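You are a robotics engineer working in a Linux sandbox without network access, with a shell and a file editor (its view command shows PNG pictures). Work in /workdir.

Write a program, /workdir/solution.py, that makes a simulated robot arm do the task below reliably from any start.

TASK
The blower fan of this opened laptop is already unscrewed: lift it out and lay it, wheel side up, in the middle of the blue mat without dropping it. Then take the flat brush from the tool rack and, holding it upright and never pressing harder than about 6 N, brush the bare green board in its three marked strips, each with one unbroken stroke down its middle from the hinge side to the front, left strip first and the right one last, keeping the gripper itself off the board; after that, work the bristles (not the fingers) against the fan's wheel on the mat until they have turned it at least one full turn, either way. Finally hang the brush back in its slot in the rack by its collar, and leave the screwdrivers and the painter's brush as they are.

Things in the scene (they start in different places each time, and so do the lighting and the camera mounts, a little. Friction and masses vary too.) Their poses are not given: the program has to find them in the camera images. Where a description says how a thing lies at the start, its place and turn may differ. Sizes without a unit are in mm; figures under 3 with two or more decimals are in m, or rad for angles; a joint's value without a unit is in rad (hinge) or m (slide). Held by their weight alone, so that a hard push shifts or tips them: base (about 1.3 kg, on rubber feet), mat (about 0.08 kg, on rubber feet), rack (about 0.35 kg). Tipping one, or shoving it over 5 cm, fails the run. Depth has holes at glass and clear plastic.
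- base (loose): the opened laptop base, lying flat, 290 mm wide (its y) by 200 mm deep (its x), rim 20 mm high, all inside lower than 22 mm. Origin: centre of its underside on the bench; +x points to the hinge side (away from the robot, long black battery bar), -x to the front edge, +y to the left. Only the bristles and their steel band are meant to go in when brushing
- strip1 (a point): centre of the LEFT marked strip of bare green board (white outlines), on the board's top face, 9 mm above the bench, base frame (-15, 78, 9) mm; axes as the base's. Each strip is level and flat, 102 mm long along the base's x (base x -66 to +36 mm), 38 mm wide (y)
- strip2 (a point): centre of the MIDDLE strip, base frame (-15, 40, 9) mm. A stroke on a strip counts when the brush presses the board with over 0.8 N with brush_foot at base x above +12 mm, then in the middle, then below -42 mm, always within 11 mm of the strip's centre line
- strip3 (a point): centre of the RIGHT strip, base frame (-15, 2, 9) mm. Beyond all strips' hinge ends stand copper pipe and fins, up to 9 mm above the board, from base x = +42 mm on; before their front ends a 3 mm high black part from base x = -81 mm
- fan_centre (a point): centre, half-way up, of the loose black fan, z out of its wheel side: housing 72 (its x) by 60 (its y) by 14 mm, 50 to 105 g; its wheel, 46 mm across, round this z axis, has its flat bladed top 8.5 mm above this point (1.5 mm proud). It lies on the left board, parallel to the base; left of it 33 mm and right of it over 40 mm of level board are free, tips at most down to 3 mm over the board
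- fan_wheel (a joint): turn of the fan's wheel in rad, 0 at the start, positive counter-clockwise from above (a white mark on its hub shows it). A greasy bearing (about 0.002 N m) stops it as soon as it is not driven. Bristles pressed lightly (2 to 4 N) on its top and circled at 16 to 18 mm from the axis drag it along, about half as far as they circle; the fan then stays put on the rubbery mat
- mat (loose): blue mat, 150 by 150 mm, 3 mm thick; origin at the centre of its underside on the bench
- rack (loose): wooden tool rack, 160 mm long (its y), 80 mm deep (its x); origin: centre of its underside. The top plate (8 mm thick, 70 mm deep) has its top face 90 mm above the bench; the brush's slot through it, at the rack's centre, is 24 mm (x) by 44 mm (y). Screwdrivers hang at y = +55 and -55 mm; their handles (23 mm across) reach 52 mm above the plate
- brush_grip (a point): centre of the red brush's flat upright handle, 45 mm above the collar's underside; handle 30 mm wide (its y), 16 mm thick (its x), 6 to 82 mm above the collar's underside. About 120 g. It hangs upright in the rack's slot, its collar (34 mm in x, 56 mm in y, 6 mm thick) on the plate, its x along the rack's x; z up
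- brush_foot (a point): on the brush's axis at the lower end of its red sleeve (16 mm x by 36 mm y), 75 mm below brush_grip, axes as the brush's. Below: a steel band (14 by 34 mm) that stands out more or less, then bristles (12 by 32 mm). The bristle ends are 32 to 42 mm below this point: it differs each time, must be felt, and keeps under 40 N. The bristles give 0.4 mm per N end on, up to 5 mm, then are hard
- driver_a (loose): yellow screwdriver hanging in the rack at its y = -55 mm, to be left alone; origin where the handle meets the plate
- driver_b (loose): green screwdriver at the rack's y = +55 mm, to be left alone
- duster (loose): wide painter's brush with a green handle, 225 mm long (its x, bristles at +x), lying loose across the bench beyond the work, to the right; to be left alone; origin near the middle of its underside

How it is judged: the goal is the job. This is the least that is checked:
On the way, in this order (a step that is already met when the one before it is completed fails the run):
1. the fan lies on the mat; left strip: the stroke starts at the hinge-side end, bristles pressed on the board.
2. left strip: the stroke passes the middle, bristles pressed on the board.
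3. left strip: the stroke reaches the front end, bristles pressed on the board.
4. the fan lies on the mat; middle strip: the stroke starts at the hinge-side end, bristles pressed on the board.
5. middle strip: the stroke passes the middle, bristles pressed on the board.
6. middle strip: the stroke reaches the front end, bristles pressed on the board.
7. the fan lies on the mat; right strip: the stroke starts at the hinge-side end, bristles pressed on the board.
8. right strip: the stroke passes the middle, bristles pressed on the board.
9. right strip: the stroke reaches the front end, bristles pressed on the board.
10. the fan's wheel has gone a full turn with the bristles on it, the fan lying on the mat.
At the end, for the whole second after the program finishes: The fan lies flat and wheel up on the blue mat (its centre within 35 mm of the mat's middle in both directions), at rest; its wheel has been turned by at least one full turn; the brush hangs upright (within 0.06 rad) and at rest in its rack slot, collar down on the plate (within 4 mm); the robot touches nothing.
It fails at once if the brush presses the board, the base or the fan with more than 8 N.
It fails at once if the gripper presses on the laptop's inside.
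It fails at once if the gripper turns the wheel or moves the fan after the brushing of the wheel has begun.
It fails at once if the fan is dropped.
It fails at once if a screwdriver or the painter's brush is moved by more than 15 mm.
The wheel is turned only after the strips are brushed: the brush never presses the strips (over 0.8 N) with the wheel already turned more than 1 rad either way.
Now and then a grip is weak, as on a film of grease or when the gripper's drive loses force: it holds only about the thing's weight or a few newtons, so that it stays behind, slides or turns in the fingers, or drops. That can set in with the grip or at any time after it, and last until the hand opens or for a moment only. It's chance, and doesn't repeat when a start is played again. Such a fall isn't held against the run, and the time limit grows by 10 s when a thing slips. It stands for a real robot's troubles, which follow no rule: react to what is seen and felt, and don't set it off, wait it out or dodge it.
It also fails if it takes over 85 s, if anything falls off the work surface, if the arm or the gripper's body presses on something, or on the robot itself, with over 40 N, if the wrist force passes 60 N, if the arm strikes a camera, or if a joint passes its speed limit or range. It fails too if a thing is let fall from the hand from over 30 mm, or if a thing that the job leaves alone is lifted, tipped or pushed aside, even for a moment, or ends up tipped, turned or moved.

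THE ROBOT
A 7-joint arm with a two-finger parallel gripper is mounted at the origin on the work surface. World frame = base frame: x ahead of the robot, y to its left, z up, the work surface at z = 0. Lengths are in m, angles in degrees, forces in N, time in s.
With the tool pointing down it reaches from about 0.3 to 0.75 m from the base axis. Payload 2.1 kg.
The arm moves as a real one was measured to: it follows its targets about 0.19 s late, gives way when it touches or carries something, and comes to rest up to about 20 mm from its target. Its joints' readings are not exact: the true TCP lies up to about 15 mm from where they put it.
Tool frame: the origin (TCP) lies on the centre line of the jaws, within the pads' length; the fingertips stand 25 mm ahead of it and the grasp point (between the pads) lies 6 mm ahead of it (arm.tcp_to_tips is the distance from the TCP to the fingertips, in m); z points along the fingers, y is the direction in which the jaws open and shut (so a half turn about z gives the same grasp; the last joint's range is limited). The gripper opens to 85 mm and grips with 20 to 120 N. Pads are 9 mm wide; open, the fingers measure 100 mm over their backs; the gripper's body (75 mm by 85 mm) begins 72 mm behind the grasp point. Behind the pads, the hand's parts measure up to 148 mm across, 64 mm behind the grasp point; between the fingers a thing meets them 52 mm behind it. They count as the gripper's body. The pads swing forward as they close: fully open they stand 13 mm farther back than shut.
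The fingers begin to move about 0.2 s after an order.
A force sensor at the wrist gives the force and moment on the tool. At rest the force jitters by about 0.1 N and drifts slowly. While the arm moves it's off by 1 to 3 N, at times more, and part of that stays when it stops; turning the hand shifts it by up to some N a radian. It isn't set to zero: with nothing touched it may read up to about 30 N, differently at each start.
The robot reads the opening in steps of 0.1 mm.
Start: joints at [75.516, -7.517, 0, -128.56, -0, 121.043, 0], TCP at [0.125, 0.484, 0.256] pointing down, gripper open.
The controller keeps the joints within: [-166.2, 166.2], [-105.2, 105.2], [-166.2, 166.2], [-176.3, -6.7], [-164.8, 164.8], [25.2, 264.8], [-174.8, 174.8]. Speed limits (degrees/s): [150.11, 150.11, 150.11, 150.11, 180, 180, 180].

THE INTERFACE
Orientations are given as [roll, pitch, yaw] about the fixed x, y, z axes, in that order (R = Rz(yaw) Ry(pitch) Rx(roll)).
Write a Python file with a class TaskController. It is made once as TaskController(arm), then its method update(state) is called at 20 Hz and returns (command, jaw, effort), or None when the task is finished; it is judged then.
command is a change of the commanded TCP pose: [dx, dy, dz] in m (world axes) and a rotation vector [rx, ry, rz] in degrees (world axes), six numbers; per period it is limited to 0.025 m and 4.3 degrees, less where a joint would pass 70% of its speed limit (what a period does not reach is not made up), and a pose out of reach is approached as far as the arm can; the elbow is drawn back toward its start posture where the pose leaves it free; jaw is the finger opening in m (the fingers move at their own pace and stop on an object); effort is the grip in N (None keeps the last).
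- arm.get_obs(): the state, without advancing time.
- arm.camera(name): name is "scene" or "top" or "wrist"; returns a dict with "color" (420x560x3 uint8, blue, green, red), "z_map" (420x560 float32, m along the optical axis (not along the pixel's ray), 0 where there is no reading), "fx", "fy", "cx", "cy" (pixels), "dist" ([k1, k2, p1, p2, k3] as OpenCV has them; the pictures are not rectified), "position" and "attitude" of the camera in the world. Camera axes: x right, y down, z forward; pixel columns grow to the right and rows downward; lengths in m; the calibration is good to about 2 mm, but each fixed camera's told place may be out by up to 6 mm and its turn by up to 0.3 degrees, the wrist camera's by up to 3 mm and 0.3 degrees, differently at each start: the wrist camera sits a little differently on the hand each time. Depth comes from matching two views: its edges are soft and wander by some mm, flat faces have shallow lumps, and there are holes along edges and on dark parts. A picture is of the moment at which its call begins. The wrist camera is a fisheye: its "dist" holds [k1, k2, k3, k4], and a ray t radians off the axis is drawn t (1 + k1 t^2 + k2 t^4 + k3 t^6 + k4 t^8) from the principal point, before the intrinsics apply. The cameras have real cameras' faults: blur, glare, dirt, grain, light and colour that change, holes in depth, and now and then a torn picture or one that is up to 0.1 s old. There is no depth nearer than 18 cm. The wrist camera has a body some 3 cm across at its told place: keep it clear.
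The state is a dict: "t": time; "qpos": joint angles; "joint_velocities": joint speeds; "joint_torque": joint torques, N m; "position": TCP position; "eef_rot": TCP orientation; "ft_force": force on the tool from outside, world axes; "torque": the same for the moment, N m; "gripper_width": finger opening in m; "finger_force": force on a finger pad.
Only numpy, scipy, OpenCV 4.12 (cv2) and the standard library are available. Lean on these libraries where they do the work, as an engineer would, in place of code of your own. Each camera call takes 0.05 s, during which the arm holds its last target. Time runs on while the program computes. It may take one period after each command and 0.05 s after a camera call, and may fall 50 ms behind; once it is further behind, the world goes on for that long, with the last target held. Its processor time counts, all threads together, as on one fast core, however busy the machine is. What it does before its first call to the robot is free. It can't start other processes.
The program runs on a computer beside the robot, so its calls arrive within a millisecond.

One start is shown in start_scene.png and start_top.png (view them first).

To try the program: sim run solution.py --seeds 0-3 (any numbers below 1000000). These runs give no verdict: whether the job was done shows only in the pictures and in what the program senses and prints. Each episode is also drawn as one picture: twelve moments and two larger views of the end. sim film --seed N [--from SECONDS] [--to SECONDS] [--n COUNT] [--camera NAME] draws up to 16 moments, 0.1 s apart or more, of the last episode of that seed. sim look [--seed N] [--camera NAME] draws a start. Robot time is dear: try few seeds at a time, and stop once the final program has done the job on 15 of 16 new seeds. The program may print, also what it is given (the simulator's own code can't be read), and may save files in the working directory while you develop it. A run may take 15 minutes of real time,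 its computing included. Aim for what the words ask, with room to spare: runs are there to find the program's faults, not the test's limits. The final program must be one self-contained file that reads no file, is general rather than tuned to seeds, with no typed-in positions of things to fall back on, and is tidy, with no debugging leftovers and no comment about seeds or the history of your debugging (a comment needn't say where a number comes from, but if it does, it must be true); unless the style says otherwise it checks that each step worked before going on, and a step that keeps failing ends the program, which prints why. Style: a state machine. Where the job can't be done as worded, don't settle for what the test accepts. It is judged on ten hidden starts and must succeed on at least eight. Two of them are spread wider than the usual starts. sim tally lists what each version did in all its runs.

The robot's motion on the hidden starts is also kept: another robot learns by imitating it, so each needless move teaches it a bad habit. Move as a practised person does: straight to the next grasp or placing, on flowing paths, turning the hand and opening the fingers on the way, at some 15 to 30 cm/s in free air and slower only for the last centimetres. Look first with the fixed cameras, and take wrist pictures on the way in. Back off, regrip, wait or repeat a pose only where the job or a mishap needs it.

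View /workdir/start_scene.png

View /workdir/start_top.png

```bash
cd /workdir; ls -la; sim --help; sim run --help; sim look --help; sim film --help; nproc; python3 -V
```

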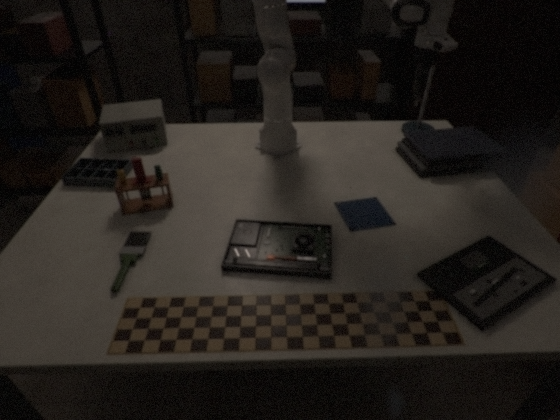

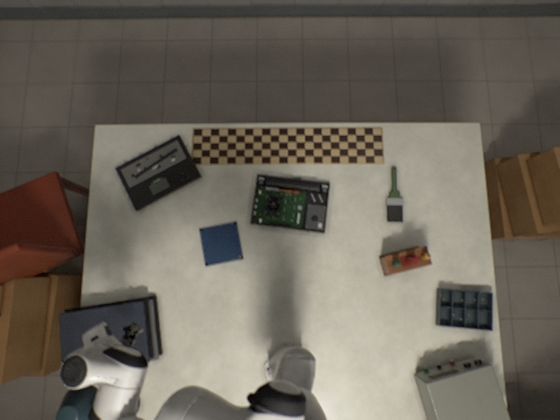

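```text
total 612
drwxr-xr-x  3 agent agent   4096 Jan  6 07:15 .
drwxr-xr-x 23 root  root    4096 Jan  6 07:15 ..
drwxr-xr-x  2 agent agent   4096 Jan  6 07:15 pics
-rw-r--r--  1 agent agent 338047 Jan  1  1970 start_scene.png
-rw-r--r--  1 agent agent 273247 Jan  1  1970 start_top.png
usage: sim [-h] {run,look,film,tally} ...

positional arguments:
  {run,look,film,tally}

options:
  -h, --help            show this help message and exit
usage: sim run [-h] [--seeds SEEDS] [--film] program

positional arguments:
  program

options:
  -h, --help     show this help message and exit
  --seeds SEEDS
  --film
usage: sim look [-h] [--seed SEED] [--camera CAMERA]

options:
  -h, --help       show this help message and exit
  --seed SEED
  --camera CAMERA
usage: sim film [-h] [--seed SEED] [--from START] [--to STOP] [--n N]
                [--camera CAMERA]

options:
  -h, --help       show this help message and exit
  --seed SEED
  --from START
  --to STOP
  --n N
  --camera CAMERA
4
Python 3.13.15
```

```bash
cd /workdir; mkdir -p dev data; cat > dev/cap.py <<'E'
import numpy as np, pickle, time, os
class TaskController:
    def __init__(s, arm):
        s.arm=arm
        print([a for a in dir(arm) if not a.startswith('_')], arm.tcp_to_tips)
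    def update(s, st):
        print(st)
        d={n:s.arm.camera(n) for n in ('top','scene','wrist')}
        d['top2']=s.arm.camera('top')
        d['st']=st
        for n in ('top','scene','wrist'): print(n,{k:v for k,v in d[n].items() if k not in('color','z_map')})
        pickle.dump(d,open('/workdir/data/cap_%d.pkl'%(time.time()*1000%1e9),'wb'))
        return None
E
sim run dev/cap.py --seeds 0-7; ls data pics
```

```text
seed 0: ran (1.5 s)
  peaks (forces smoothed over 0.04 s; joint_speed as a share of its limit): {'wrist_N': 0.04, 'joint_speed': 0.0}
  printed:
    ['PlanningError', 'camera', 'get_obs', 'tcp_to_tips'] 0.025
    {'t': 0.0, 'qpos': array([ 7.55152138e+01, -7.24125240e+00,  1.18724676e-03, -1.28527281e+02,
           -1.39754293e-06,  1.21052909e+02,  1.16507168e-03]), 'joint_velocities': array([-0.12203205, -0.05525977, -0.09664602, -0.00485537,  0.05071413,
            0.19575524,  0.01780218]), 'joint_torque': array([-1.82661392e-02, -2.71782473e+01, -1.18682533e-01,  2.34460101e+01,
            6.84574738e-01,  2.47098423e+00, -4.31305511e-02]), 'position': array([0.12502714, 0.48401442, 0.25418477]), 'eef_rot': array([179.99984441,   0.23311927,  75.51522656]), 'ft_force': array([  3.21848885,   6.17088893, -10.33527878]), 'torque': array([ 0.16345681, -0.20564435, -0.0740896 ]), 'finger_force': 0.0, 'gripper_width': 0.085374}
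    top {'fx': 378.0991666666667, 'fy': 377.6208333333334, 'cx': 283.57166666666666, 'cy': 209.75083333333333, 'dist': array([-0.0562 ,  0.06441,  0.0006 ,  0.00081, -0.02084]), 'position': array([ 3.47512791e-01, -1.21341354e-04,  1.46105717e+00]), 'attitude': array([-1.70584751e+02, -4.81778685e-02, -8.93728296e+01])}
    scene {'fx': 376.075, 'fy': 375.90000000000003, 'cx': 280.375, 'cy': 209.85, 'dist': array([-0.028 ,  0.0185,  0.    ,  0.    ,  0.    ]), 'position': array([ 1.38799708, -0.04554944,  0.7537316 ]), 'attitude': array([-128.56530506,   -0.41090784,   87.34134908])}
    wrist {'fx': 366.8875, 'fy': 366.625, 'cx': 279.5, 'cy': 209.5, 'dist': array([-0.012,  0.   ,  0.   ,  0.   ]), 'position': array([0.0926144 , 0.42533007, 0.40081038]), 'attitude': array([ 1.66550162e+02, -1.77428045e-02,  1.65477091e+02])}
seed 1: ran (1.5 s)
  peaks (forces smoothed over 0.04 s; joint_speed as a share of its limit): {'wrist_N': 0.04, 'joint_speed': 0.0}
  printed:
    ['PlanningError', 'camera', 'get_obs', 'tcp_to_tips'] 0.025
    {'t': 0.0, 'qpos': array([ 7.55159637e+01, -7.24056513e+00,  1.41412125e-04, -1.28528027e+02,
            2.10446564e-04,  1.21054893e+02, -3.17206426e-04]), 'joint_velocities': array([-0.10420446, -0.00998409,  0.13594945,  0.10061174,  0.06601745,
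            0.10321615,  0.05272967]), 'joint_torque': array([-1.55563132e-02, -2.71580836e+01, -1.08989118e-01,  2.34700127e+01,
            7.02536287e-01,  2.47872849e+00, -4.34462600e-02]), 'position': array([0.12502954, 0.48401719, 0.25417581]), 'eef_rot': array([-179.99983669,    0.23256942,   75.51631254]), 'ft_force': array([ 0.91479053, -5.89361654, -2.66538086]), 'torque': array([-0.06671243,  0.00780497, -0.0593492 ]), 'finger_force': 0.0, 'gripper_width': 0.085374}
    top {'fx': 378.0991666666667, 'fy': 377.6208333333334, 'cx': 283.57166666666666, 'cy': 209.75083333333333, 'dist': array([-0.0562 ,  0.06441,  0.0006 ,  0.00081, -0.02084]), 'position': array([0.34687235, 0.02055463, 1.44294489]), 'attitude': array([-170.33352406,   -1.25754093,  -89.18871326])}
    scene {'fx': 376.075, 'fy': 375.90000000000003, 'cx': 280.375, 'cy': 209.85, 'dist': array([-0.028 ,  0.0185,  0.    ,  0.    ,  0.    ]), 'position': array([ 1.37214793, -0.02480137,  0.75416965]), 'attitude': array([-130.51648606,    0.85809201,   87.82964506])}
    wrist {'fx': 366.8875, 'fy': 366.625, 'cx': 279.5, 'cy': 209.5, 'dist': array([-0.012,  0.   ,  0.   ,  0.   ]), 'position': array([0.09261455, 0.42533001, 0.40081018]), 'attitude': array([ 1.66550162e+02, -1.77428045e-02,  1.65477091e+02])}
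seed 2: ran (1.5 s)
  peaks (forces smoothed over 0.04 s; joint_speed as a share of its limit): {'wrist_N': 0.04, 'joint_speed': 0.0}
  printed:
    ['PlanningError', 'camera', 'get_obs', 'tcp_to_tips'] 0.025
    {'t': 0.0, 'qpos': array([ 7.55169731e+01, -7.24053946e+00,  6.23732427e-04, -1.28527351e+02,
           -6.05451957e-04,  1.21055494e+02,  1.82572555e-04]), 'joint_velocities': array([ 0.07587854,  0.03865784,  0.07738086, -0.093734  ,  0.05096765,
            0.04101036,  0.01504434]), 'joint_torque': array([-1.86298997e-02, -2.71765916e+01, -1.39125330e-01,  2.34457902e+01,
            6.90098793e-01,  2.47235271e+00, -6.49407576e-02]), 'position': array([0.12502155, 0.4840271 , 0.25418191]), 'eef_rot': array([179.99940324,   0.23131692,  75.51772128]), 'ft_force': array([-0.24077261, -2.23701436, -8.87231193]), 'torque': array([ 0.06266267,  0.13317725, -0.03681243]), 'finger_force': 0.0, 'gripper_width': 0.085374}
    top {'fx': 378.0991666666667, 'fy': 377.6208333333334, 'cx': 283.57166666666666, 'cy': 209.75083333333333, 'dist': array([-0.0562 ,  0.06441,  0.0006 ,  0.00081, -0.02084]), 'position': array([ 0.34469129, -0.00810404,  1.444191  ]), 'attitude': array([-170.59118276,    1.47847052,  -89.86656053])}
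    scene {'fx': 376.075, 'fy': 375.90000000000003, 'cx': 280.375, 'cy': 209.85, 'dist': array([-0.028 ,  0.0185,  0.    ,  0.    ,  0.    ]), 'position': array([ 1.36051818, -0.0193114 ,  0.74825761]), 'attitude': array([-128.86901789,   -0.8863621 ,   88.11216731])}
    wrist {'fx': 366.8875, 'fy': 366.625, 'cx': 279.5, 'cy': 209.5, 'dist': array([-0.012,  0.   ,  0.   ,  0.   ]), 'position': array([0.0926113 , 0.42533116, 0.40081192]), 'attitude': array([ 1.66550009e+02, -1.77403832e-02,  1.65477202e+02])}
seed 3: ran (1.5 s)
  peaks (forces smoothed over 0.04 s; joint_speed as a share of its limit): {'wrist_N': 0.04, 'joint_speed': 0.0}
  printed:
    ['PlanningError', 'camera', 'get_obs', 'tcp_to_tips'] 0.025
    {'t': 0.0, 'qpos': array([ 7.55162457e+01, -7.24067440e+00, -1.25286467e-04, -1.28527436e+02,
            1.21976372e-03,  1.21054498e+02,  4.19044698e-04]), 'joint_velocities': array([ 0.01224148,  0.06271888, -0.01973836, -0.06534875, -0.00809694,
           -0.06350157, -0.00085409]), 'joint_torque': array([ 1.84149004e-03, -2.71679810e+01, -1.28598096e-01,  2.34273756e+01,
            6.89574574e-01,  2.48405621e+00, -3.92380141e-02]), 'position': array([0.12502673, 0.48402042, 0.25418089]), 'eef_rot': array([-179.99894351,    0.232264  ,   75.51507324]), 'ft_force': array([2.91595549e+00, 1.14768028e-03, 2.97456143e-01]), 'torque': array([-0.00054031, -0.04258897, -0.0268026 ]), 'finger_force': 0.0, 'gripper_width': 0.085374}
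    top {'fx': 378.0991666666667, 'fy': 377.6208333333334, 'cx': 283.57166666666666, 'cy': 209.75083333333333, 'dist': array([-0.0562 ,  0.06441,  0.0006 ,  0.00081, -0.02084]), 'position': array([ 0.37359644, -0.01161921,  1.47710096]), 'attitude': array([-1.72549632e+02,  1.49515263e-01, -8.91501802e+01])}
    scene {'fx': 376.075, 'fy': 375.90000000000003, 'cx': 280.375, 'cy': 209.85, 'dist': array([-0.028 ,  0.0185,  0.    ,  0.    ,  0.    ]), 'position': array([ 1.37752542, -0.0195215 ,  0.74893888]), 'attitude': array([-128.23396268,    0.21520376,   89.00911399])}
    wrist {'fx': 366.8875, 'fy': 366.625, 'cx': 279.5, 'cy': 209.5, 'dist': array([-0.012,  0.   ,  0.   ,  0.   ]), 'position': array([0.09261287, 0.42533062, 0.40081065]), 'attitude': array([ 1.66550009e+02, -1.77403832e-02,  1.65477202e+02])}
seed 4: ran (1.5 s)
  peaks (forces smoothed over 0.04 s; joint_speed as a share of its limit): {'wrist_N': 0.04, 'joint_speed': 0.0}
  printed:
    ['PlanningError', 'camera', 'get_obs', 'tcp_to_tips'] 0.025
    {'t': 0.0, 'qpos': array([ 7.55161404e+01, -7.24053356e+00,  4.11966888e-04, -1.28526835e+02,
            3.66880228e-04,  1.21054447e+02, -1.20833120e-03]), 'joint_velocities': array([-0.03536727, -0.05890739, -0.05164878,  0.02389702,  0.03866053,
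           -0.01374421, -0.00117018]), 'joint_torque': array([-1.13938134e-02, -2.71929102e+01, -1.35966558e-01,  2.34494879e+01,
            6.80401867e-01,  2.49889778e+00, -6.98254062e-02]), 'position': array([0.12502687, 0.48402429, 0.25418439]), 'eef_rot': array([-179.9997335 ,    0.23185463,   75.51756796]), 'ft_force': array([-7.27175477, -0.61990472, -2.19286577]), 'torque': array([ 0.01644036,  0.22094475, -0.0722825 ]), 'finger_force': 0.0, 'gripper_width': 0.085374}
    top {'fx': 378.0991666666667, 'fy': 377.6208333333334, 'cx': 283.57166666666666, 'cy': 209.75083333333333, 'dist': array([-0.0562 ,  0.06441,  0.0006 ,  0.00081, -0.02084]), 'position': array([ 0.36356196, -0.00862086,  1.46673006]), 'attitude': array([-170.58699864,    0.26642342,  -91.54974974])}
    scene {'fx': 376.075, 'fy': 375.90000000000003, 'cx': 280.375, 'cy': 209.85, 'dist': array([-0.028 ,  0.0185,  0.    ,  0.    ,  0.    ]), 'position': array([ 1.40102509, -0.02887205,  0.7432267 ]), 'attitude': array([-125.9403635 ,   -0.87387605,   88.99325745])}
    wrist {'fx': 366.8875, 'fy': 366.625, 'cx': 279.5, 'cy': 209.5, 'dist': array([-0.012,  0.   ,  0.   ,  0.   ]), 'position': array([0.09261558, 0.42532971, 0.40081001]), 'attitude': array([ 1.66550162e+02, -1.77428045e-02,  1.65477091e+02])}
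seed 5: ran (1.5 s)
  peaks (forces smoothed over 0.04 s; joint_speed as a share of its limit): {'wrist_N': 0.04, 'joint_speed': 0.0}
  printed:
    ['PlanningError', 'camera', 'get_obs', 'tcp_to_tips'] 0.025
    {'t': 0.0, 'qpos': array([ 7.55163022e+01, -7.24132874e+00,  2.16970637e-04, -1.28528580e+02,
            5.09340088e-04,  1.21053504e+02, -1.43546624e-03]), 'joint_velocities': array([-0.05991548, -0.1128369 ,  0.04139329, -0.00675586,  0.0456409 ,
           -0.14308393, -0.07185391]), 'joint_torque': array([-2.98359353e-03, -2.71978076e+01, -1.17486227e-01,  2.34180944e+01,
            6.76763283e-01,  2.46734509e+00, -3.49020586e-02]), 'position': array([0.12502273, 0.48400917, 0.25417596]), 'eef_rot': array([-179.99958622,    0.23374667,   75.5176901 ]), 'ft_force': array([ 1.40584143, -7.25592167, -1.42101812]), 'torque': array([-0.41607133, -0.13811203,  0.31068549]), 'finger_force': 0.0, 'gripper_width': 0.085374}
    top {'fx': 378.0991666666667, 'fy': 377.6208333333334, 'cx': 283.57166666666666, 'cy': 209.75083333333333, 'dist': array([-0.0562 ,  0.06441,  0.0006 ,  0.00081, -0.02084]), 'position': array([ 3.50711751e-01, -3.92713390e-04,  1.47441455e+00]), 'attitude': array([-171.01216991,   -0.27132316,  -90.39431087])}
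    scene {'fx': 376.075, 'fy': 375.90000000000003, 'cx': 280.375, 'cy': 209.85, 'dist': array([-0.028 ,  0.0185,  0.    ,  0.    ,  0.    ]), 'position': array([ 1.40017035, -0.02436144,  0.7503099 ]), 'attitude': array([-127.73011707,    0.12793269,   88.75619462])}
    wrist {'fx': 366.8875, 'fy': 366.625, 'cx': 279.5, 'cy': 209.5, 'dist': array([-0.012,  0.   ,  0.   ,  0.   ]), 'position': array([0.09261169, 0.4253309 , 0.40081137]), 'attitude': array([ 1.66550162e+02, -1.77428045e-02,  1.65477091e+02])}
seed 6: ran (1.5 s)
  peaks (forces smoothed over 0.04 s; joint_speed as a share of its limit): {'wrist_N': 0.04, 'joint_speed': 0.0}
  printed:
    ['PlanningError', 'camera', 'get_obs', 'tcp_to_tips'] 0.025
    {'t': 0.0, 'qpos': array([ 7.55151464e+01, -7.24145191e+00,  1.89883848e-04, -1.28527758e+02,
           -8.54674591e-04,  1.21055365e+02, -1.37944158e-04]), 'joint_velocities': array([ 0.00791822, -0.06845128, -0.03458361,  0.03291464,  0.01671638,
           -0.02119257,  0.01037519]), 'joint_torque': array([ 5.70596493e-03, -2.71591285e+01, -1.17822015e-01,  2.34496273e+01,
            6.67853467e-01,  2.48268834e+00, -5.75241474e-02]), 'position': array([0.12504078, 0.48401983, 0.25418642]), 'eef_rot': array([179.99924622,   0.23094086,  75.51591351]), 'ft_force': array([-3.21498227,  8.21668712,  0.91342262]), 'torque': array([0.22098748, 0.07704936, 0.08573688]), 'finger_force': 0.0, 'gripper_width': 0.085374}
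    top {'fx': 378.0991666666667, 'fy': 377.6208333333334, 'cx': 283.57166666666666, 'cy': 209.75083333333333, 'dist': array([-0.0562 ,  0.06441,  0.0006 ,  0.00081, -0.02084]), 'position': array([0.34252211, 0.00450676, 1.44113307]), 'attitude': array([-169.61832457,   -0.73157395,  -88.95245012])}
    scene {'fx': 376.075, 'fy': 375.90000000000003, 'cx': 280.375, 'cy': 209.85, 'dist': array([-0.028 ,  0.0185,  0.    ,  0.    ,  0.    ]), 'position': array([ 1.39005257, -0.01758914,  0.75869336]), 'attitude': array([-128.60308494,   -0.73125654,   89.26026191])}
    wrist {'fx': 366.8875, 'fy': 366.625, 'cx': 279.5, 'cy': 209.5, 'dist': array([-0.012,  0.   ,  0.   ,  0.   ]), 'position': array([0.09261438, 0.42533004, 0.40080993]), 'attitude': array([ 1.66550162e+02, -1.77428045e-02,  1.65477091e+02])}
seed 7: ran (1.5 s)
  peaks (forces smoothed over 0.04 s; joint_speed as a share of its limit): {'wrist_N': 0.04, 'joint_speed': 0.0}
  printed:
    ['PlanningError', 'camera', 'get_obs', 'tcp_to_tips'] 0.025
    {'t': 0.0, 'qpos': array([ 7.55154212e+01, -7.24050798e+00,  3.00979339e-05, -1.28528868e+02,
            3.72925608e-04,  1.21053747e+02, -1.77363031e-04]), 'joint_velocities': array([ 0.00540001,  0.00593215,  0.10436698, -0.07472471,  0.0368281 ,
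            0.05837202, -0.04682389]), 'joint_torque': array([ 2.31077292e-02, -2.71905732e+01, -1.51357325e-01,  2.34682866e+01,
            6.78919319e-01,  2.44930622e+00, -4.16485633e-02]), 'position': array([0.12503165, 0.48400481, 0.25416686]), 'eef_rot': array([-179.99968438,    0.23461257,   75.51543602]), 'ft_force': array([ 1.72779789, -5.76980554,  0.63710897]), 'torque': array([-0.13118978, -0.03176118,  0.02822782]), 'finger_force': 0.0, 'gripper_width': 0.085374}
    top {'fx': 378.0991666666667, 'fy': 377.6208333333334, 'cx': 283.57166666666666, 'cy': 209.75083333333333, 'dist': array([-0.0562 ,  0.06441,  0.0006 ,  0.00081, -0.02084]), 'position': array([ 3.31734782e-01, -2.41245294e-04,  1.45141920e+00]), 'attitude': array([-169.66035959,    0.51557913,  -88.3097439 ])}
    scene {'fx': 376.075, 'fy': 375.90000000000003, 'cx': 280.375, 'cy': 209.85, 'dist': array([-0.028 ,  0.0185,  0.    ,  0.    ,  0.    ]), 'position': array([ 1.3631583 , -0.03909874,  0.72892969]), 'attitude': array([-128.84491955,    1.19861779,   86.42428552])}
    wrist {'fx': 366.8875, 'fy': 366.625, 'cx': 279.5, 'cy': 209.5, 'dist': array([-0.012,  0.   ,  0.   ,  0.   ]), 'position': array([0.09261584, 0.42532954, 0.4008088 ]), 'attitude': array([ 1.66550162e+02, -1.77428045e-02,  1.65477091e+02])}
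8 run
data:
cap_219779298.pkl
cap_219779394.pkl
cap_219779675.pkl
cap_219779704.pkl
cap_219787803.pkl
cap_219788247.pkl
cap_219788710.pkl
cap_219789000.pkl

pics:
```

```bash
cd /workdir; cat > dev/v1.py <<'E'
import pickle,glob,cv2,numpy as np
from scipy.spatial.transform import Rotation as R
fs=sorted(glob.glob('data/cap_*.pkl'))
def ortho(c,z,x0,x1,y0,y1,res):
    xs=np.arange(x1,x0,-res); ys=np.arange(y1,y0,-res)
    X,Y=np.meshgrid(xs,ys,indexing='ij')
    P=np.stack([X,Y,np.full_like(X,z)],-1).reshape(-1,3)
    Rm=R.from_euler('xyz',c['attitude'],degrees=True).as_matrix()
    pc=(P-c['position'])@Rm
    K=np.array([[c['fx'],0,c['cx']],[0,c['fy'],c['cy']],[0,0,1]])
    uv,_=cv2.projectPoints(pc,np.zeros(3),np.zeros(3),K,c['dist'])
    uv=uv.reshape(*X.shape,2).astype(np.float32)
    zz=cv2.remap(c['z_map'],uv,None,cv2.INTER_NEAREST)
    h=c['position'][2]+(z-c['position'][2])*zz/pc[:,2].reshape(X.shape)
    return cv2.remap(c['color'],uv,None,cv2.INTER_CUBIC),h
ims=[];hs=[]
for f in fs:
    d=pickle.load(open(f,'rb'))
    im,h=ortho(d['top'],0,0.15,0.85,-0.65,0.55,0.0015)
    ims.append(im);hs.append(cv2.applyColorMap(np.clip((h+.02)/.12*255,0,255).astype(np.uint8),cv2.COLORMAP_TURBO))
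cv2.imwrite('pics/a.png',np.vstack([np.hstack(ims[i:i+2]) for i in range(0,8,2)]))
cv2.imwrite('pics/b.png',np.vstack([np.hstack(hs[i:i+2]) for i in range(0,4,2)]))
cv2.imwrite('pics/c.png',np.hstack([d['wrist']['color'],d['scene']['color']]))
E
python3 dev/v1.py; sim look --seed 1 --camera wrist; ls -R pics
```

View /workdir/pics/a.png

View /workdir/pics/b.png

View /workdir/pics/c.png

```text
picture: /workdir/pics/look_1.png
pics:
a.png
b.png
c.png
look_1.png
```

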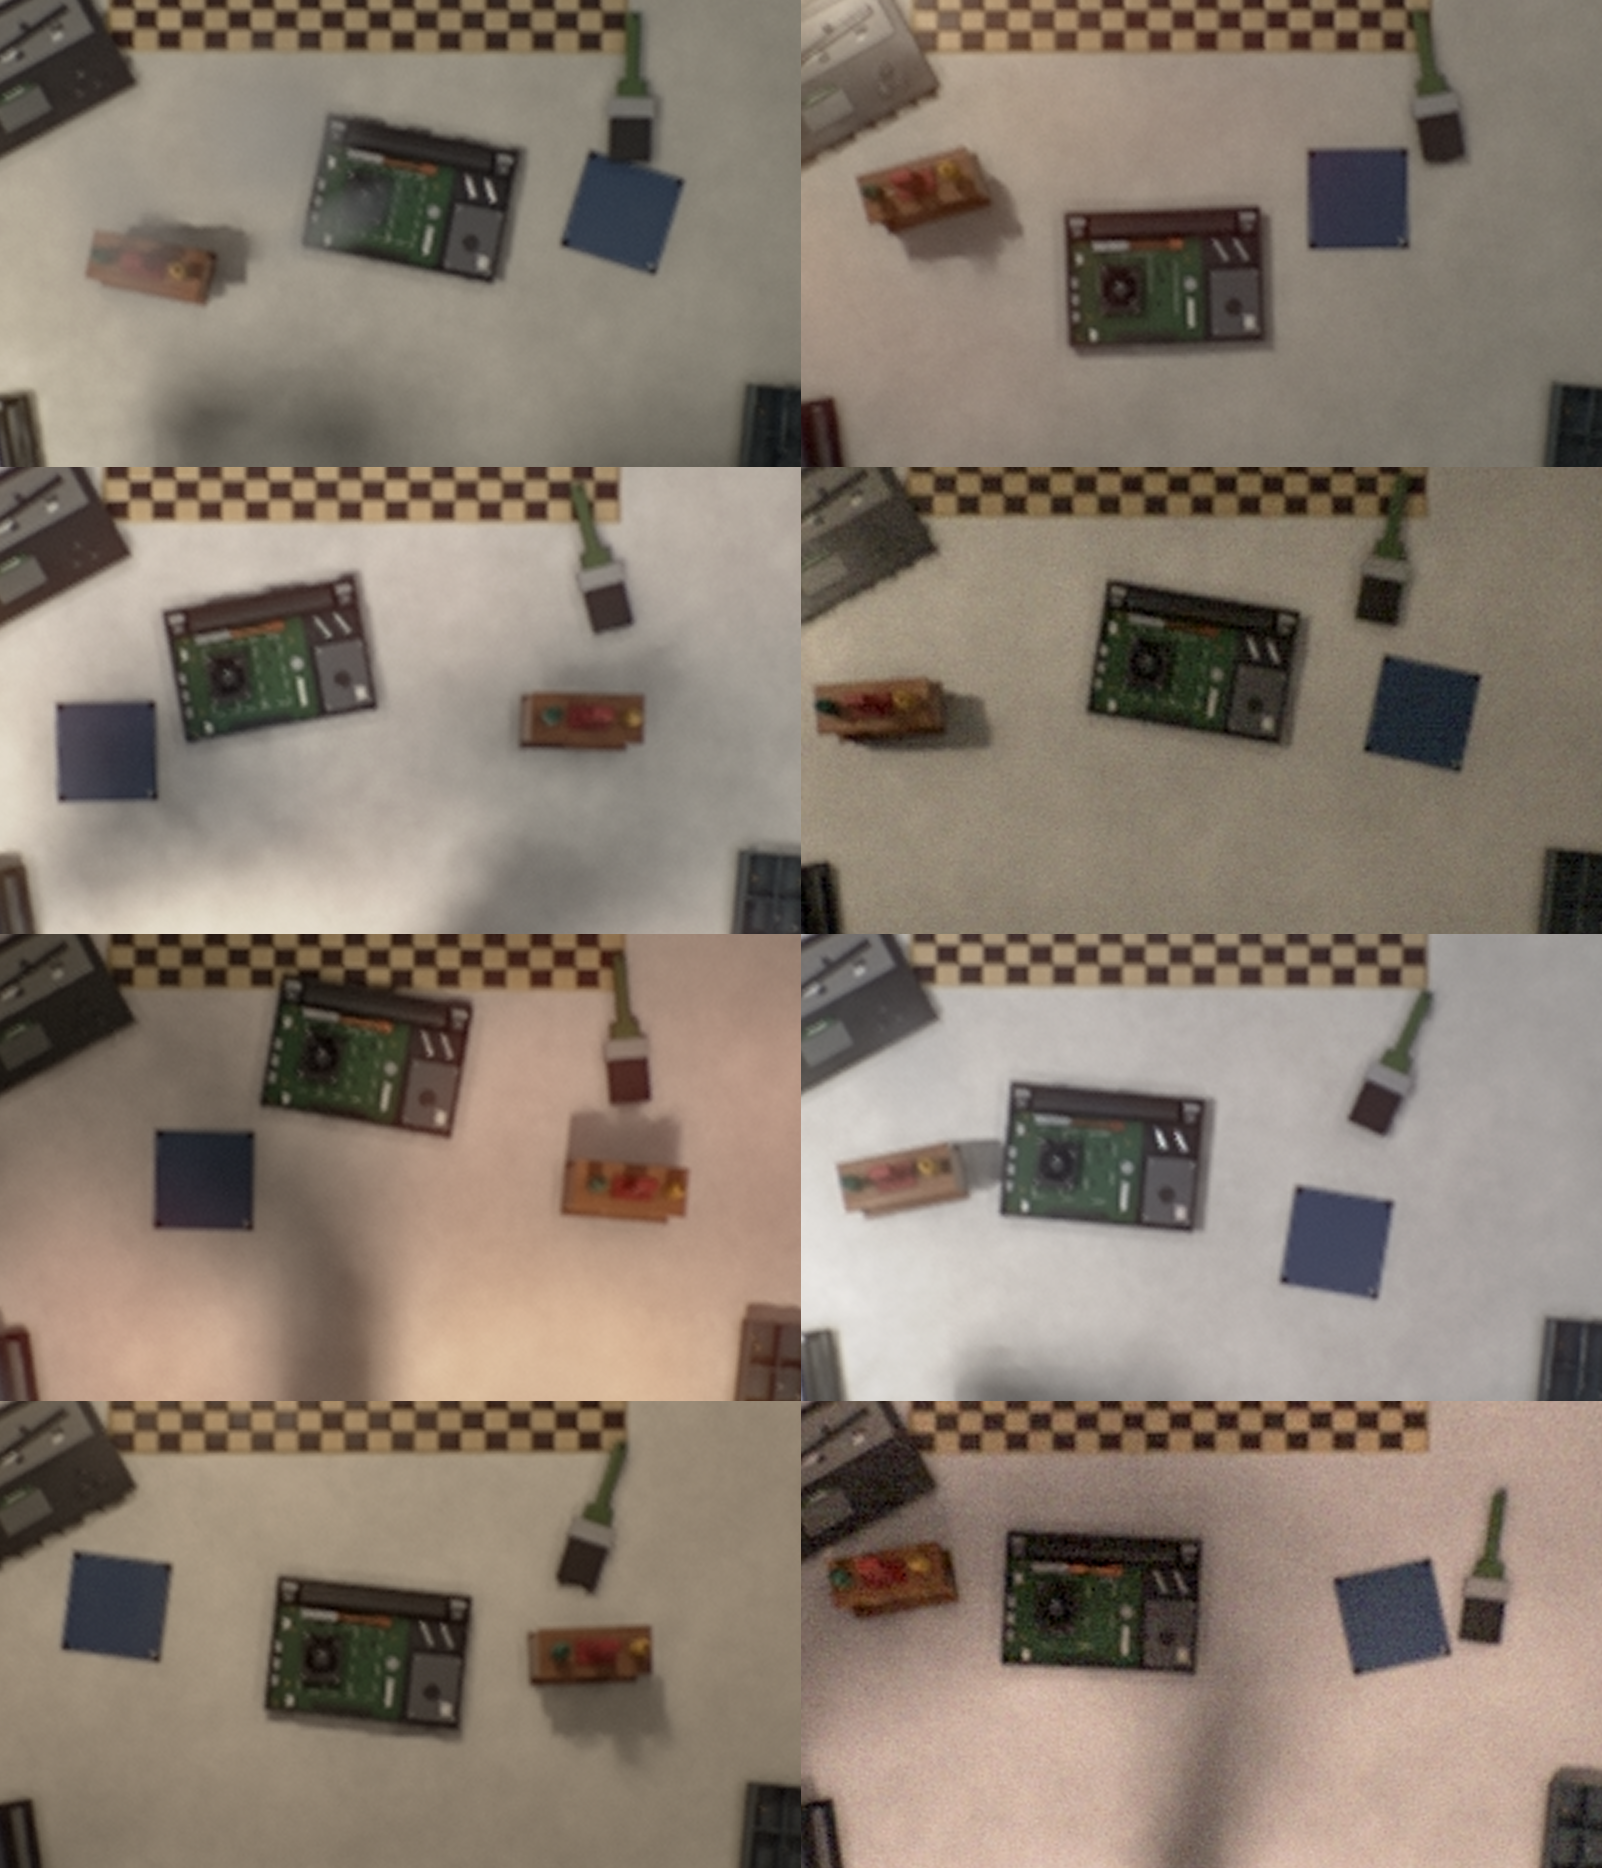

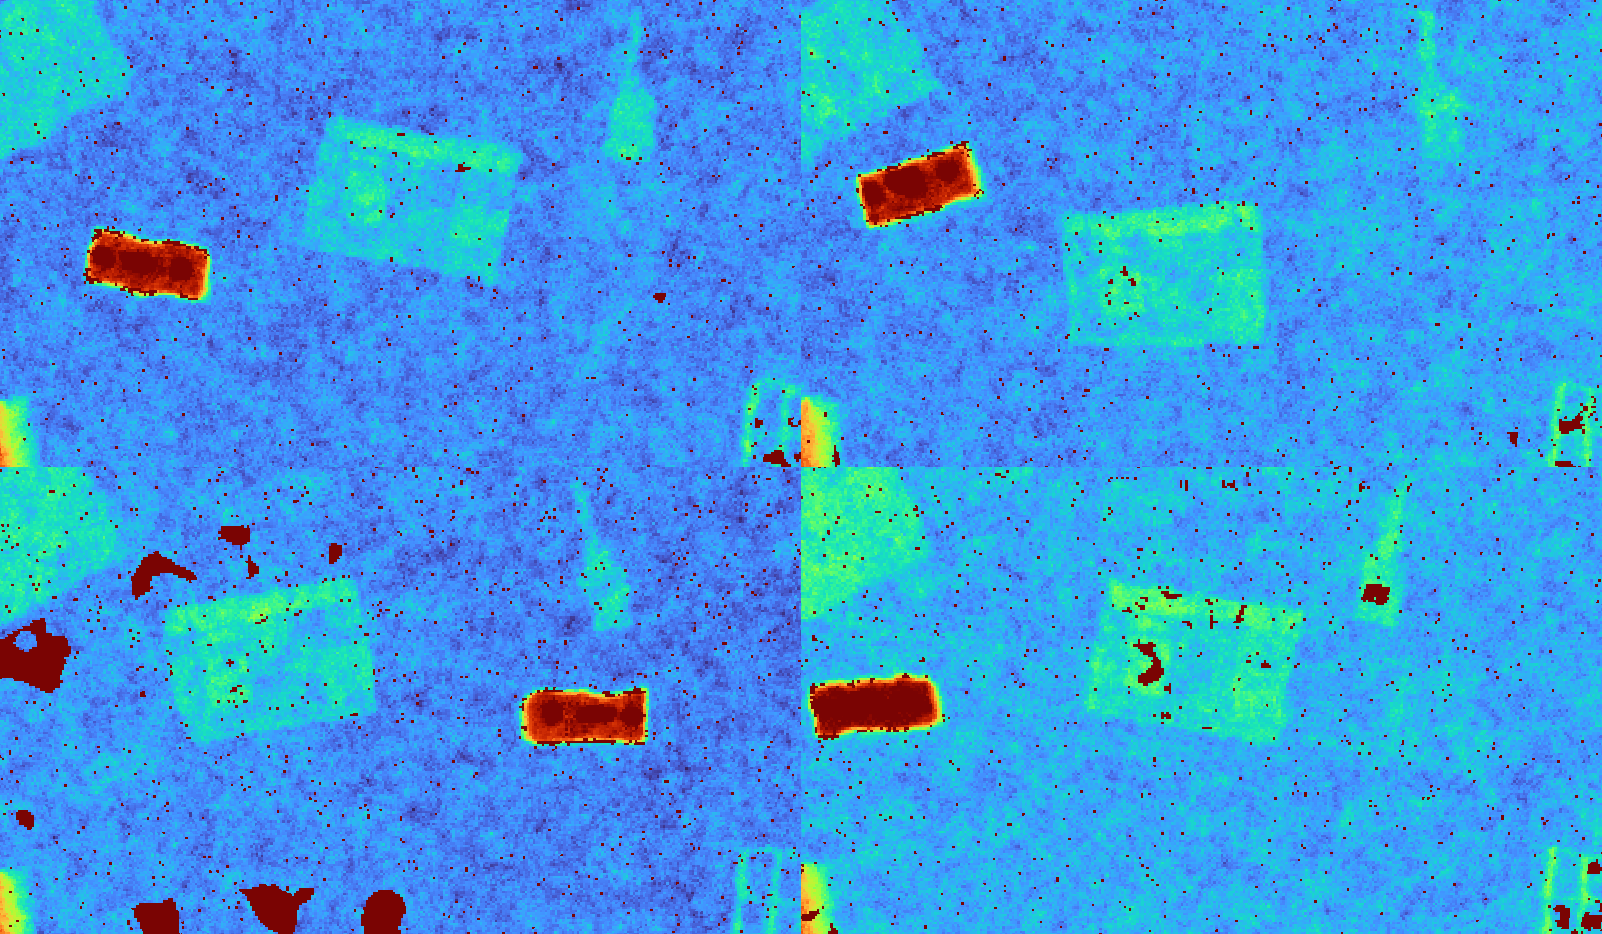

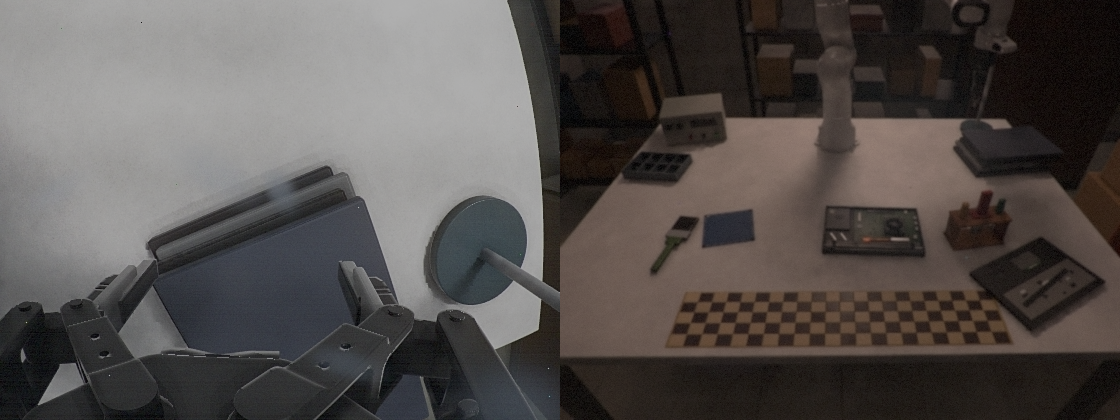

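```bash
cd /workdir; cat > dev/top.py <<'E'
import cv2, numpy as np
from scipy.spatial.transform import Rotation as R
def rot2(a): return np.array([[np.cos(a),-np.sin(a)],[np.sin(a),np.cos(a)]])
class View:
    def __init__(s,c,fisheye=False):
        s.c=c; s.fish=fisheye
        s.R=R.from_euler('xyz',c['attitude'],degrees=True).as_matrix(); s.p=np.array(c['position'],float)
    def project(s,P):
        q=(P-s.p)@s.R; c=s.c; k=c['dist']
        x=q[...,0]/q[...,2]; y=q[...,1]/q[...,2]; r2=x*x+y*y
        if s.fish:
            r=np.sqrt(r2)+1e-9; t=np.arctan(r); t2=t*t
            g=t*(1+t2*(k[0]+t2*(k[1]+t2*(k[2]+t2*k[3]))))/r; u,v=x*g,y*g
        else:
            g=1+r2*(k[0]+r2*(k[1]+r2*k[4]))
            u=x*g+2*k[2]*x*y+k[3]*(r2+2*x*x); v=y*g+k[2]*(r2+2*y*y)+2*k[3]*x*y
        return np.stack([u*c['fx']+c['cx'],v*c['fy']+c['cy']],-1),q[...,2]
    def plan(s,centre,yaw,z,half,res):
        xs=np.arange(half[0],-half[0]-1e-9,-res); ys=np.arange(half[1],-half[1]-1e-9,-res)
        G=np.stack(np.meshgrid(xs,ys,indexing='ij'),-1)@rot2(yaw).T+centre[:2]
        uv,d=s.project(np.dstack([G,np.full(G.shape[:2],z)])); uv=uv.astype(np.float32)
        zz=cv2.remap(s.c['z_map'],uv,None,cv2.INTER_NEAREST)
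        h=np.where(zz>0,s.p[2]+(z-s.p[2])*zz/d,np.nan)
        return cv2.remap(s.c['color'],uv,None,cv2.INTER_LINEAR),h,G
def blobs(mask,G):
    mask=cv2.morphologyEx(mask.astype(np.uint8),cv2.MORPH_OPEN,np.ones((3,3),np.uint8))
    for c in cv2.findContours(mask,cv2.RETR_EXTERNAL,cv2.CHAIN_APPROX_NONE)[0]:
        if len(c)<30: continue
        p=G[c[:,0,1],c[:,0,0]].astype(np.float32)
        (x,y),(a,b),t=cv2.minAreaRect(p)
        t=(t+45)%180-45
        if t>45: t-=90;a,b=b,a
        yield np.array([x,y,np.radians(t)]),np.array([a,b])
def crude(c):
    v=View(c); out={}
    im,h,G=v.plan(np.array([.5,0]),0,.01,(.33,.66),.003)
    im=cv2.GaussianBlur(im.astype(np.float32),(0,0),1); w=np.median(im.reshape(-1,3),0); im/=w
    out['mat']=min(blobs((im[...,0]-im[...,2])/(im.sum(-1)+.1)>.1,G),key=lambda b:np.abs(b[1]-.15).sum())
    out['base']=min(blobs(im.mean(-1)<.6,G),key=lambda b:np.abs(b[1]-[.2,.29]).sum()+abs(b[0][2])*.2)
    im,h,G=v.plan(np.array([.5,0]),0,.09,(.33,.66),.003)
    out['rack']=min(blobs(np.nan_to_num(h)>.06,G),key=lambda b:np.abs(b[1]-[.07,.16]).sum())
    return out
if __name__=='__main__':
    import glob,pickle
    np.set_printoptions(precision=3,suppress=True)
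    for f in sorted(glob.glob('data/cap_*.pkl')): print(crude(pickle.load(open(f,'rb'))['top']))
E
python3 dev/top.py
```

```text
{'mat': (array([ 0.532, -0.381, -0.303]), array([0.142, 0.14 ])), 'base': (array([ 0.552, -0.072, -0.197]), array([0.205, 0.292])), 'rack': (array([ 0.447,  0.308, -0.177]), array([0.07, 0.17]))}
{'mat': (array([ 0.549, -0.285,  0.   ]), array([0.135, 0.132])), 'base': (array([0.432, 0.002, 0.036]), array([0.204, 0.297])), 'rack': (array([0.558, 0.352, 0.298]), array([0.072, 0.162]))}
{'mat': (array([0.42 , 0.351, 0.   ]), array([0.123, 0.06 ])), 'base': (array([0.56 , 0.146, 0.197]), array([0.204, 0.297])), 'rack': (array([ 0.469, -0.306,  0.026]), array([0.068, 0.169]))}
{'mat': (array([ 0.48 , -0.379, -0.204]), array([0.138, 0.139])), 'base': (array([ 0.555, -0.044, -0.163]), array([0.203, 0.303])), 'rack': (array([0.209, 0.581, 0.   ]), array([0.078, 0.159]))}
{'mat': (array([0.484, 0.241, 0.   ]), array([0.129, 0.135])), 'base': (array([0.48 , 0.241, 0.   ]), array([0.147, 0.147])), 'rack': (array([ 0.464, -0.369, -0.043]), array([0.065, 0.168]))}
{'mat': (array([ 0.388, -0.252, -0.165]), array([0.131, 0.132])), 'base': (array([ 0.516,  0.097, -0.096]), array([0.198, 0.305])), 'rack': (array([0.478, 0.38 , 0.197]), array([0.071, 0.168]))}
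{'mat': (array([ 0.541,  0.375, -0.124]), array([0.135, 0.135])), 'base': (array([ 0.465, -0.002, -0.107]), array([0.213, 0.293])), 'rack': (array([ 0.465, -0.321,  0.   ]), array([0.069, 0.162]))}
{'mat': (array([ 0.526, -0.335,  0.211]), array([0.136, 0.138])), 'base': (array([ 0.551,  0.099, -0.06 ]), array([0.205, 0.298])), 'rack': (array([0.574, 0.395, 0.185]), array([0.072, 0.164]))}
```

```bash
cd /workdir; cat > dev/exp1.py <<'E'
import pickle,time
exec(open('/workdir/dev/top.py').read().split("if __name__")[0])
def down(yaw): return R.from_euler('xyz',[np.pi,0,yaw])
class TaskController:
    def __init__(s,arm):
        s.arm=arm; s.g=s.run(); s.log=[]; s.pics=[]; s.jaw=.085; s.tag=''
    def update(s,st):
        s.st=st
        try: c=next(s.g)
        except StopIteration:
            pickle.dump((s.log,s.pics,s.o),open('/workdir/data/e1_%d.pkl'%(time.time()*1000%1e9),'wb')); return None
        s.log.append(dict(st,cp=s.p.copy(),cr=s.r.as_rotvec(),tag=s.tag))
        return c,s.jaw,40
    def to(s,p,r):
        c=np.r_[p-s.p,np.degrees((r*s.r.inv()).as_rotvec())]; s.p=np.array(p); s.r=r; return c
    def move(s,p,yaw,T,hold=0):
        p0,r0=s.p,s.r; d=(down(yaw)*r0.inv()).as_rotvec(); n=int(T*20)
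        for i in range(1,n+1):
            u=i/n; u=u**3*(10-15*u+6*u*u)
            yield s.to(p0+u*(np.array(p)-p0),R.from_rotvec(d*u)*r0)
        for i in range(int(hold*20)): yield np.zeros(6)
    def pic(s,tag):
        s.pics.append((tag,s.arm.get_obs(),s.arm.camera('wrist')))
    def run(s):
        s.p=s.st['position'].copy(); s.r=R.from_euler('xyz',s.st['eef_rot'],degrees=True)
        top=s.arm.camera('top'); o=s.o=crude(top); s.pics.append(('top',s.st,top)); s.pic('start')
        b=o['base'][0]; f=b[:2]+rot2(b[2])@[-.015,.065]
        s.tag='go'; yield from s.move([*f,.23],b[2],2.5,.8); s.pic('base')
        s.tag='dn'; yield from s.move([*f,.14],b[2],1,.6); s.pic('base')
        yield from s.move([*f,.085],b[2],1,.6); s.pic('base')
        for w in (.07,.06,.04,.016,0,.085):
            s.jaw=w; s.tag='jaw'; yield from s.move(s.p,b[2],.1,.6+(w==.085)*.5); s.pic('jaw')
        yield from s.move([*f,.15],b[2]+np.pi/2,2,.6); s.pic('base90')
        p=s.p.copy()
        for ax in range(3):
            s.tag='ramp%d'%ax
            for sg in (1,-1,-1,1):
                for i in range(20): yield s.to(s.p+np.eye(3)[ax]*sg*.001,s.r)
        s.tag='stroke'
        yield from s.move(p+[-.09,0,0],b[2]+np.pi/2,1.5,.5); yield from s.move(p,b[2]+np.pi/2,1,.5)
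        s.tag='circle'
        for i in range(80):
            a=i*2*np.pi/40; yield s.to(p+.017*np.array([np.cos(a)-1,np.sin(a),0]),s.r)
        s.tag='go'; yield from s.move([*f,.26],b[2],1.5)
        m=o['mat'][0]; yield from s.move([*m[:2],.15],m[2],2,.6); s.pic('mat')
        yield from s.move([*m[:2],.26],m[2],1)
        k=o['rack'][0]
        yield from s.move([*k[:2],.30],k[2]+np.pi/2,3,.6); s.pic('rack')
        yield from s.move([*k[:2],.23],k[2]+np.pi/2,1,.6); s.pic('rack')
        yield from s.move([*k[:2],.23],k[2]-np.pi/2,3,.6); s.pic('rack')
E
sim run dev/exp1.py --seeds 0-1; ls data pics
```

```text
seed 0: ran (49.3 s)
  peaks (forces smoothed over 0.04 s; joint_speed as a share of its limit): {'wrist_N': 1.2, 'joint_speed': 0.48}
seed 1: ran (49.3 s)
  peaks (forces smoothed over 0.04 s; joint_speed as a share of its limit): {'wrist_N': 3.98, 'joint_speed': 0.7}
seed 0 drawn, picture: /workdir/pics/film_10_0.png
seed 1 drawn, picture: /workdir/pics/film_10_1.png
2 run
data:
cap_219779298.pkl
cap_219779394.pkl
cap_219779675.pkl
cap_219779704.pkl
cap_219787803.pkl
cap_219788247.pkl
cap_219788710.pkl
cap_219789000.pkl
e1_219987982.pkl
e1_219990885.pkl

pics:
a.png
b.png
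c.png
film_10_0.png
film_10_1.png
look_1.png
```

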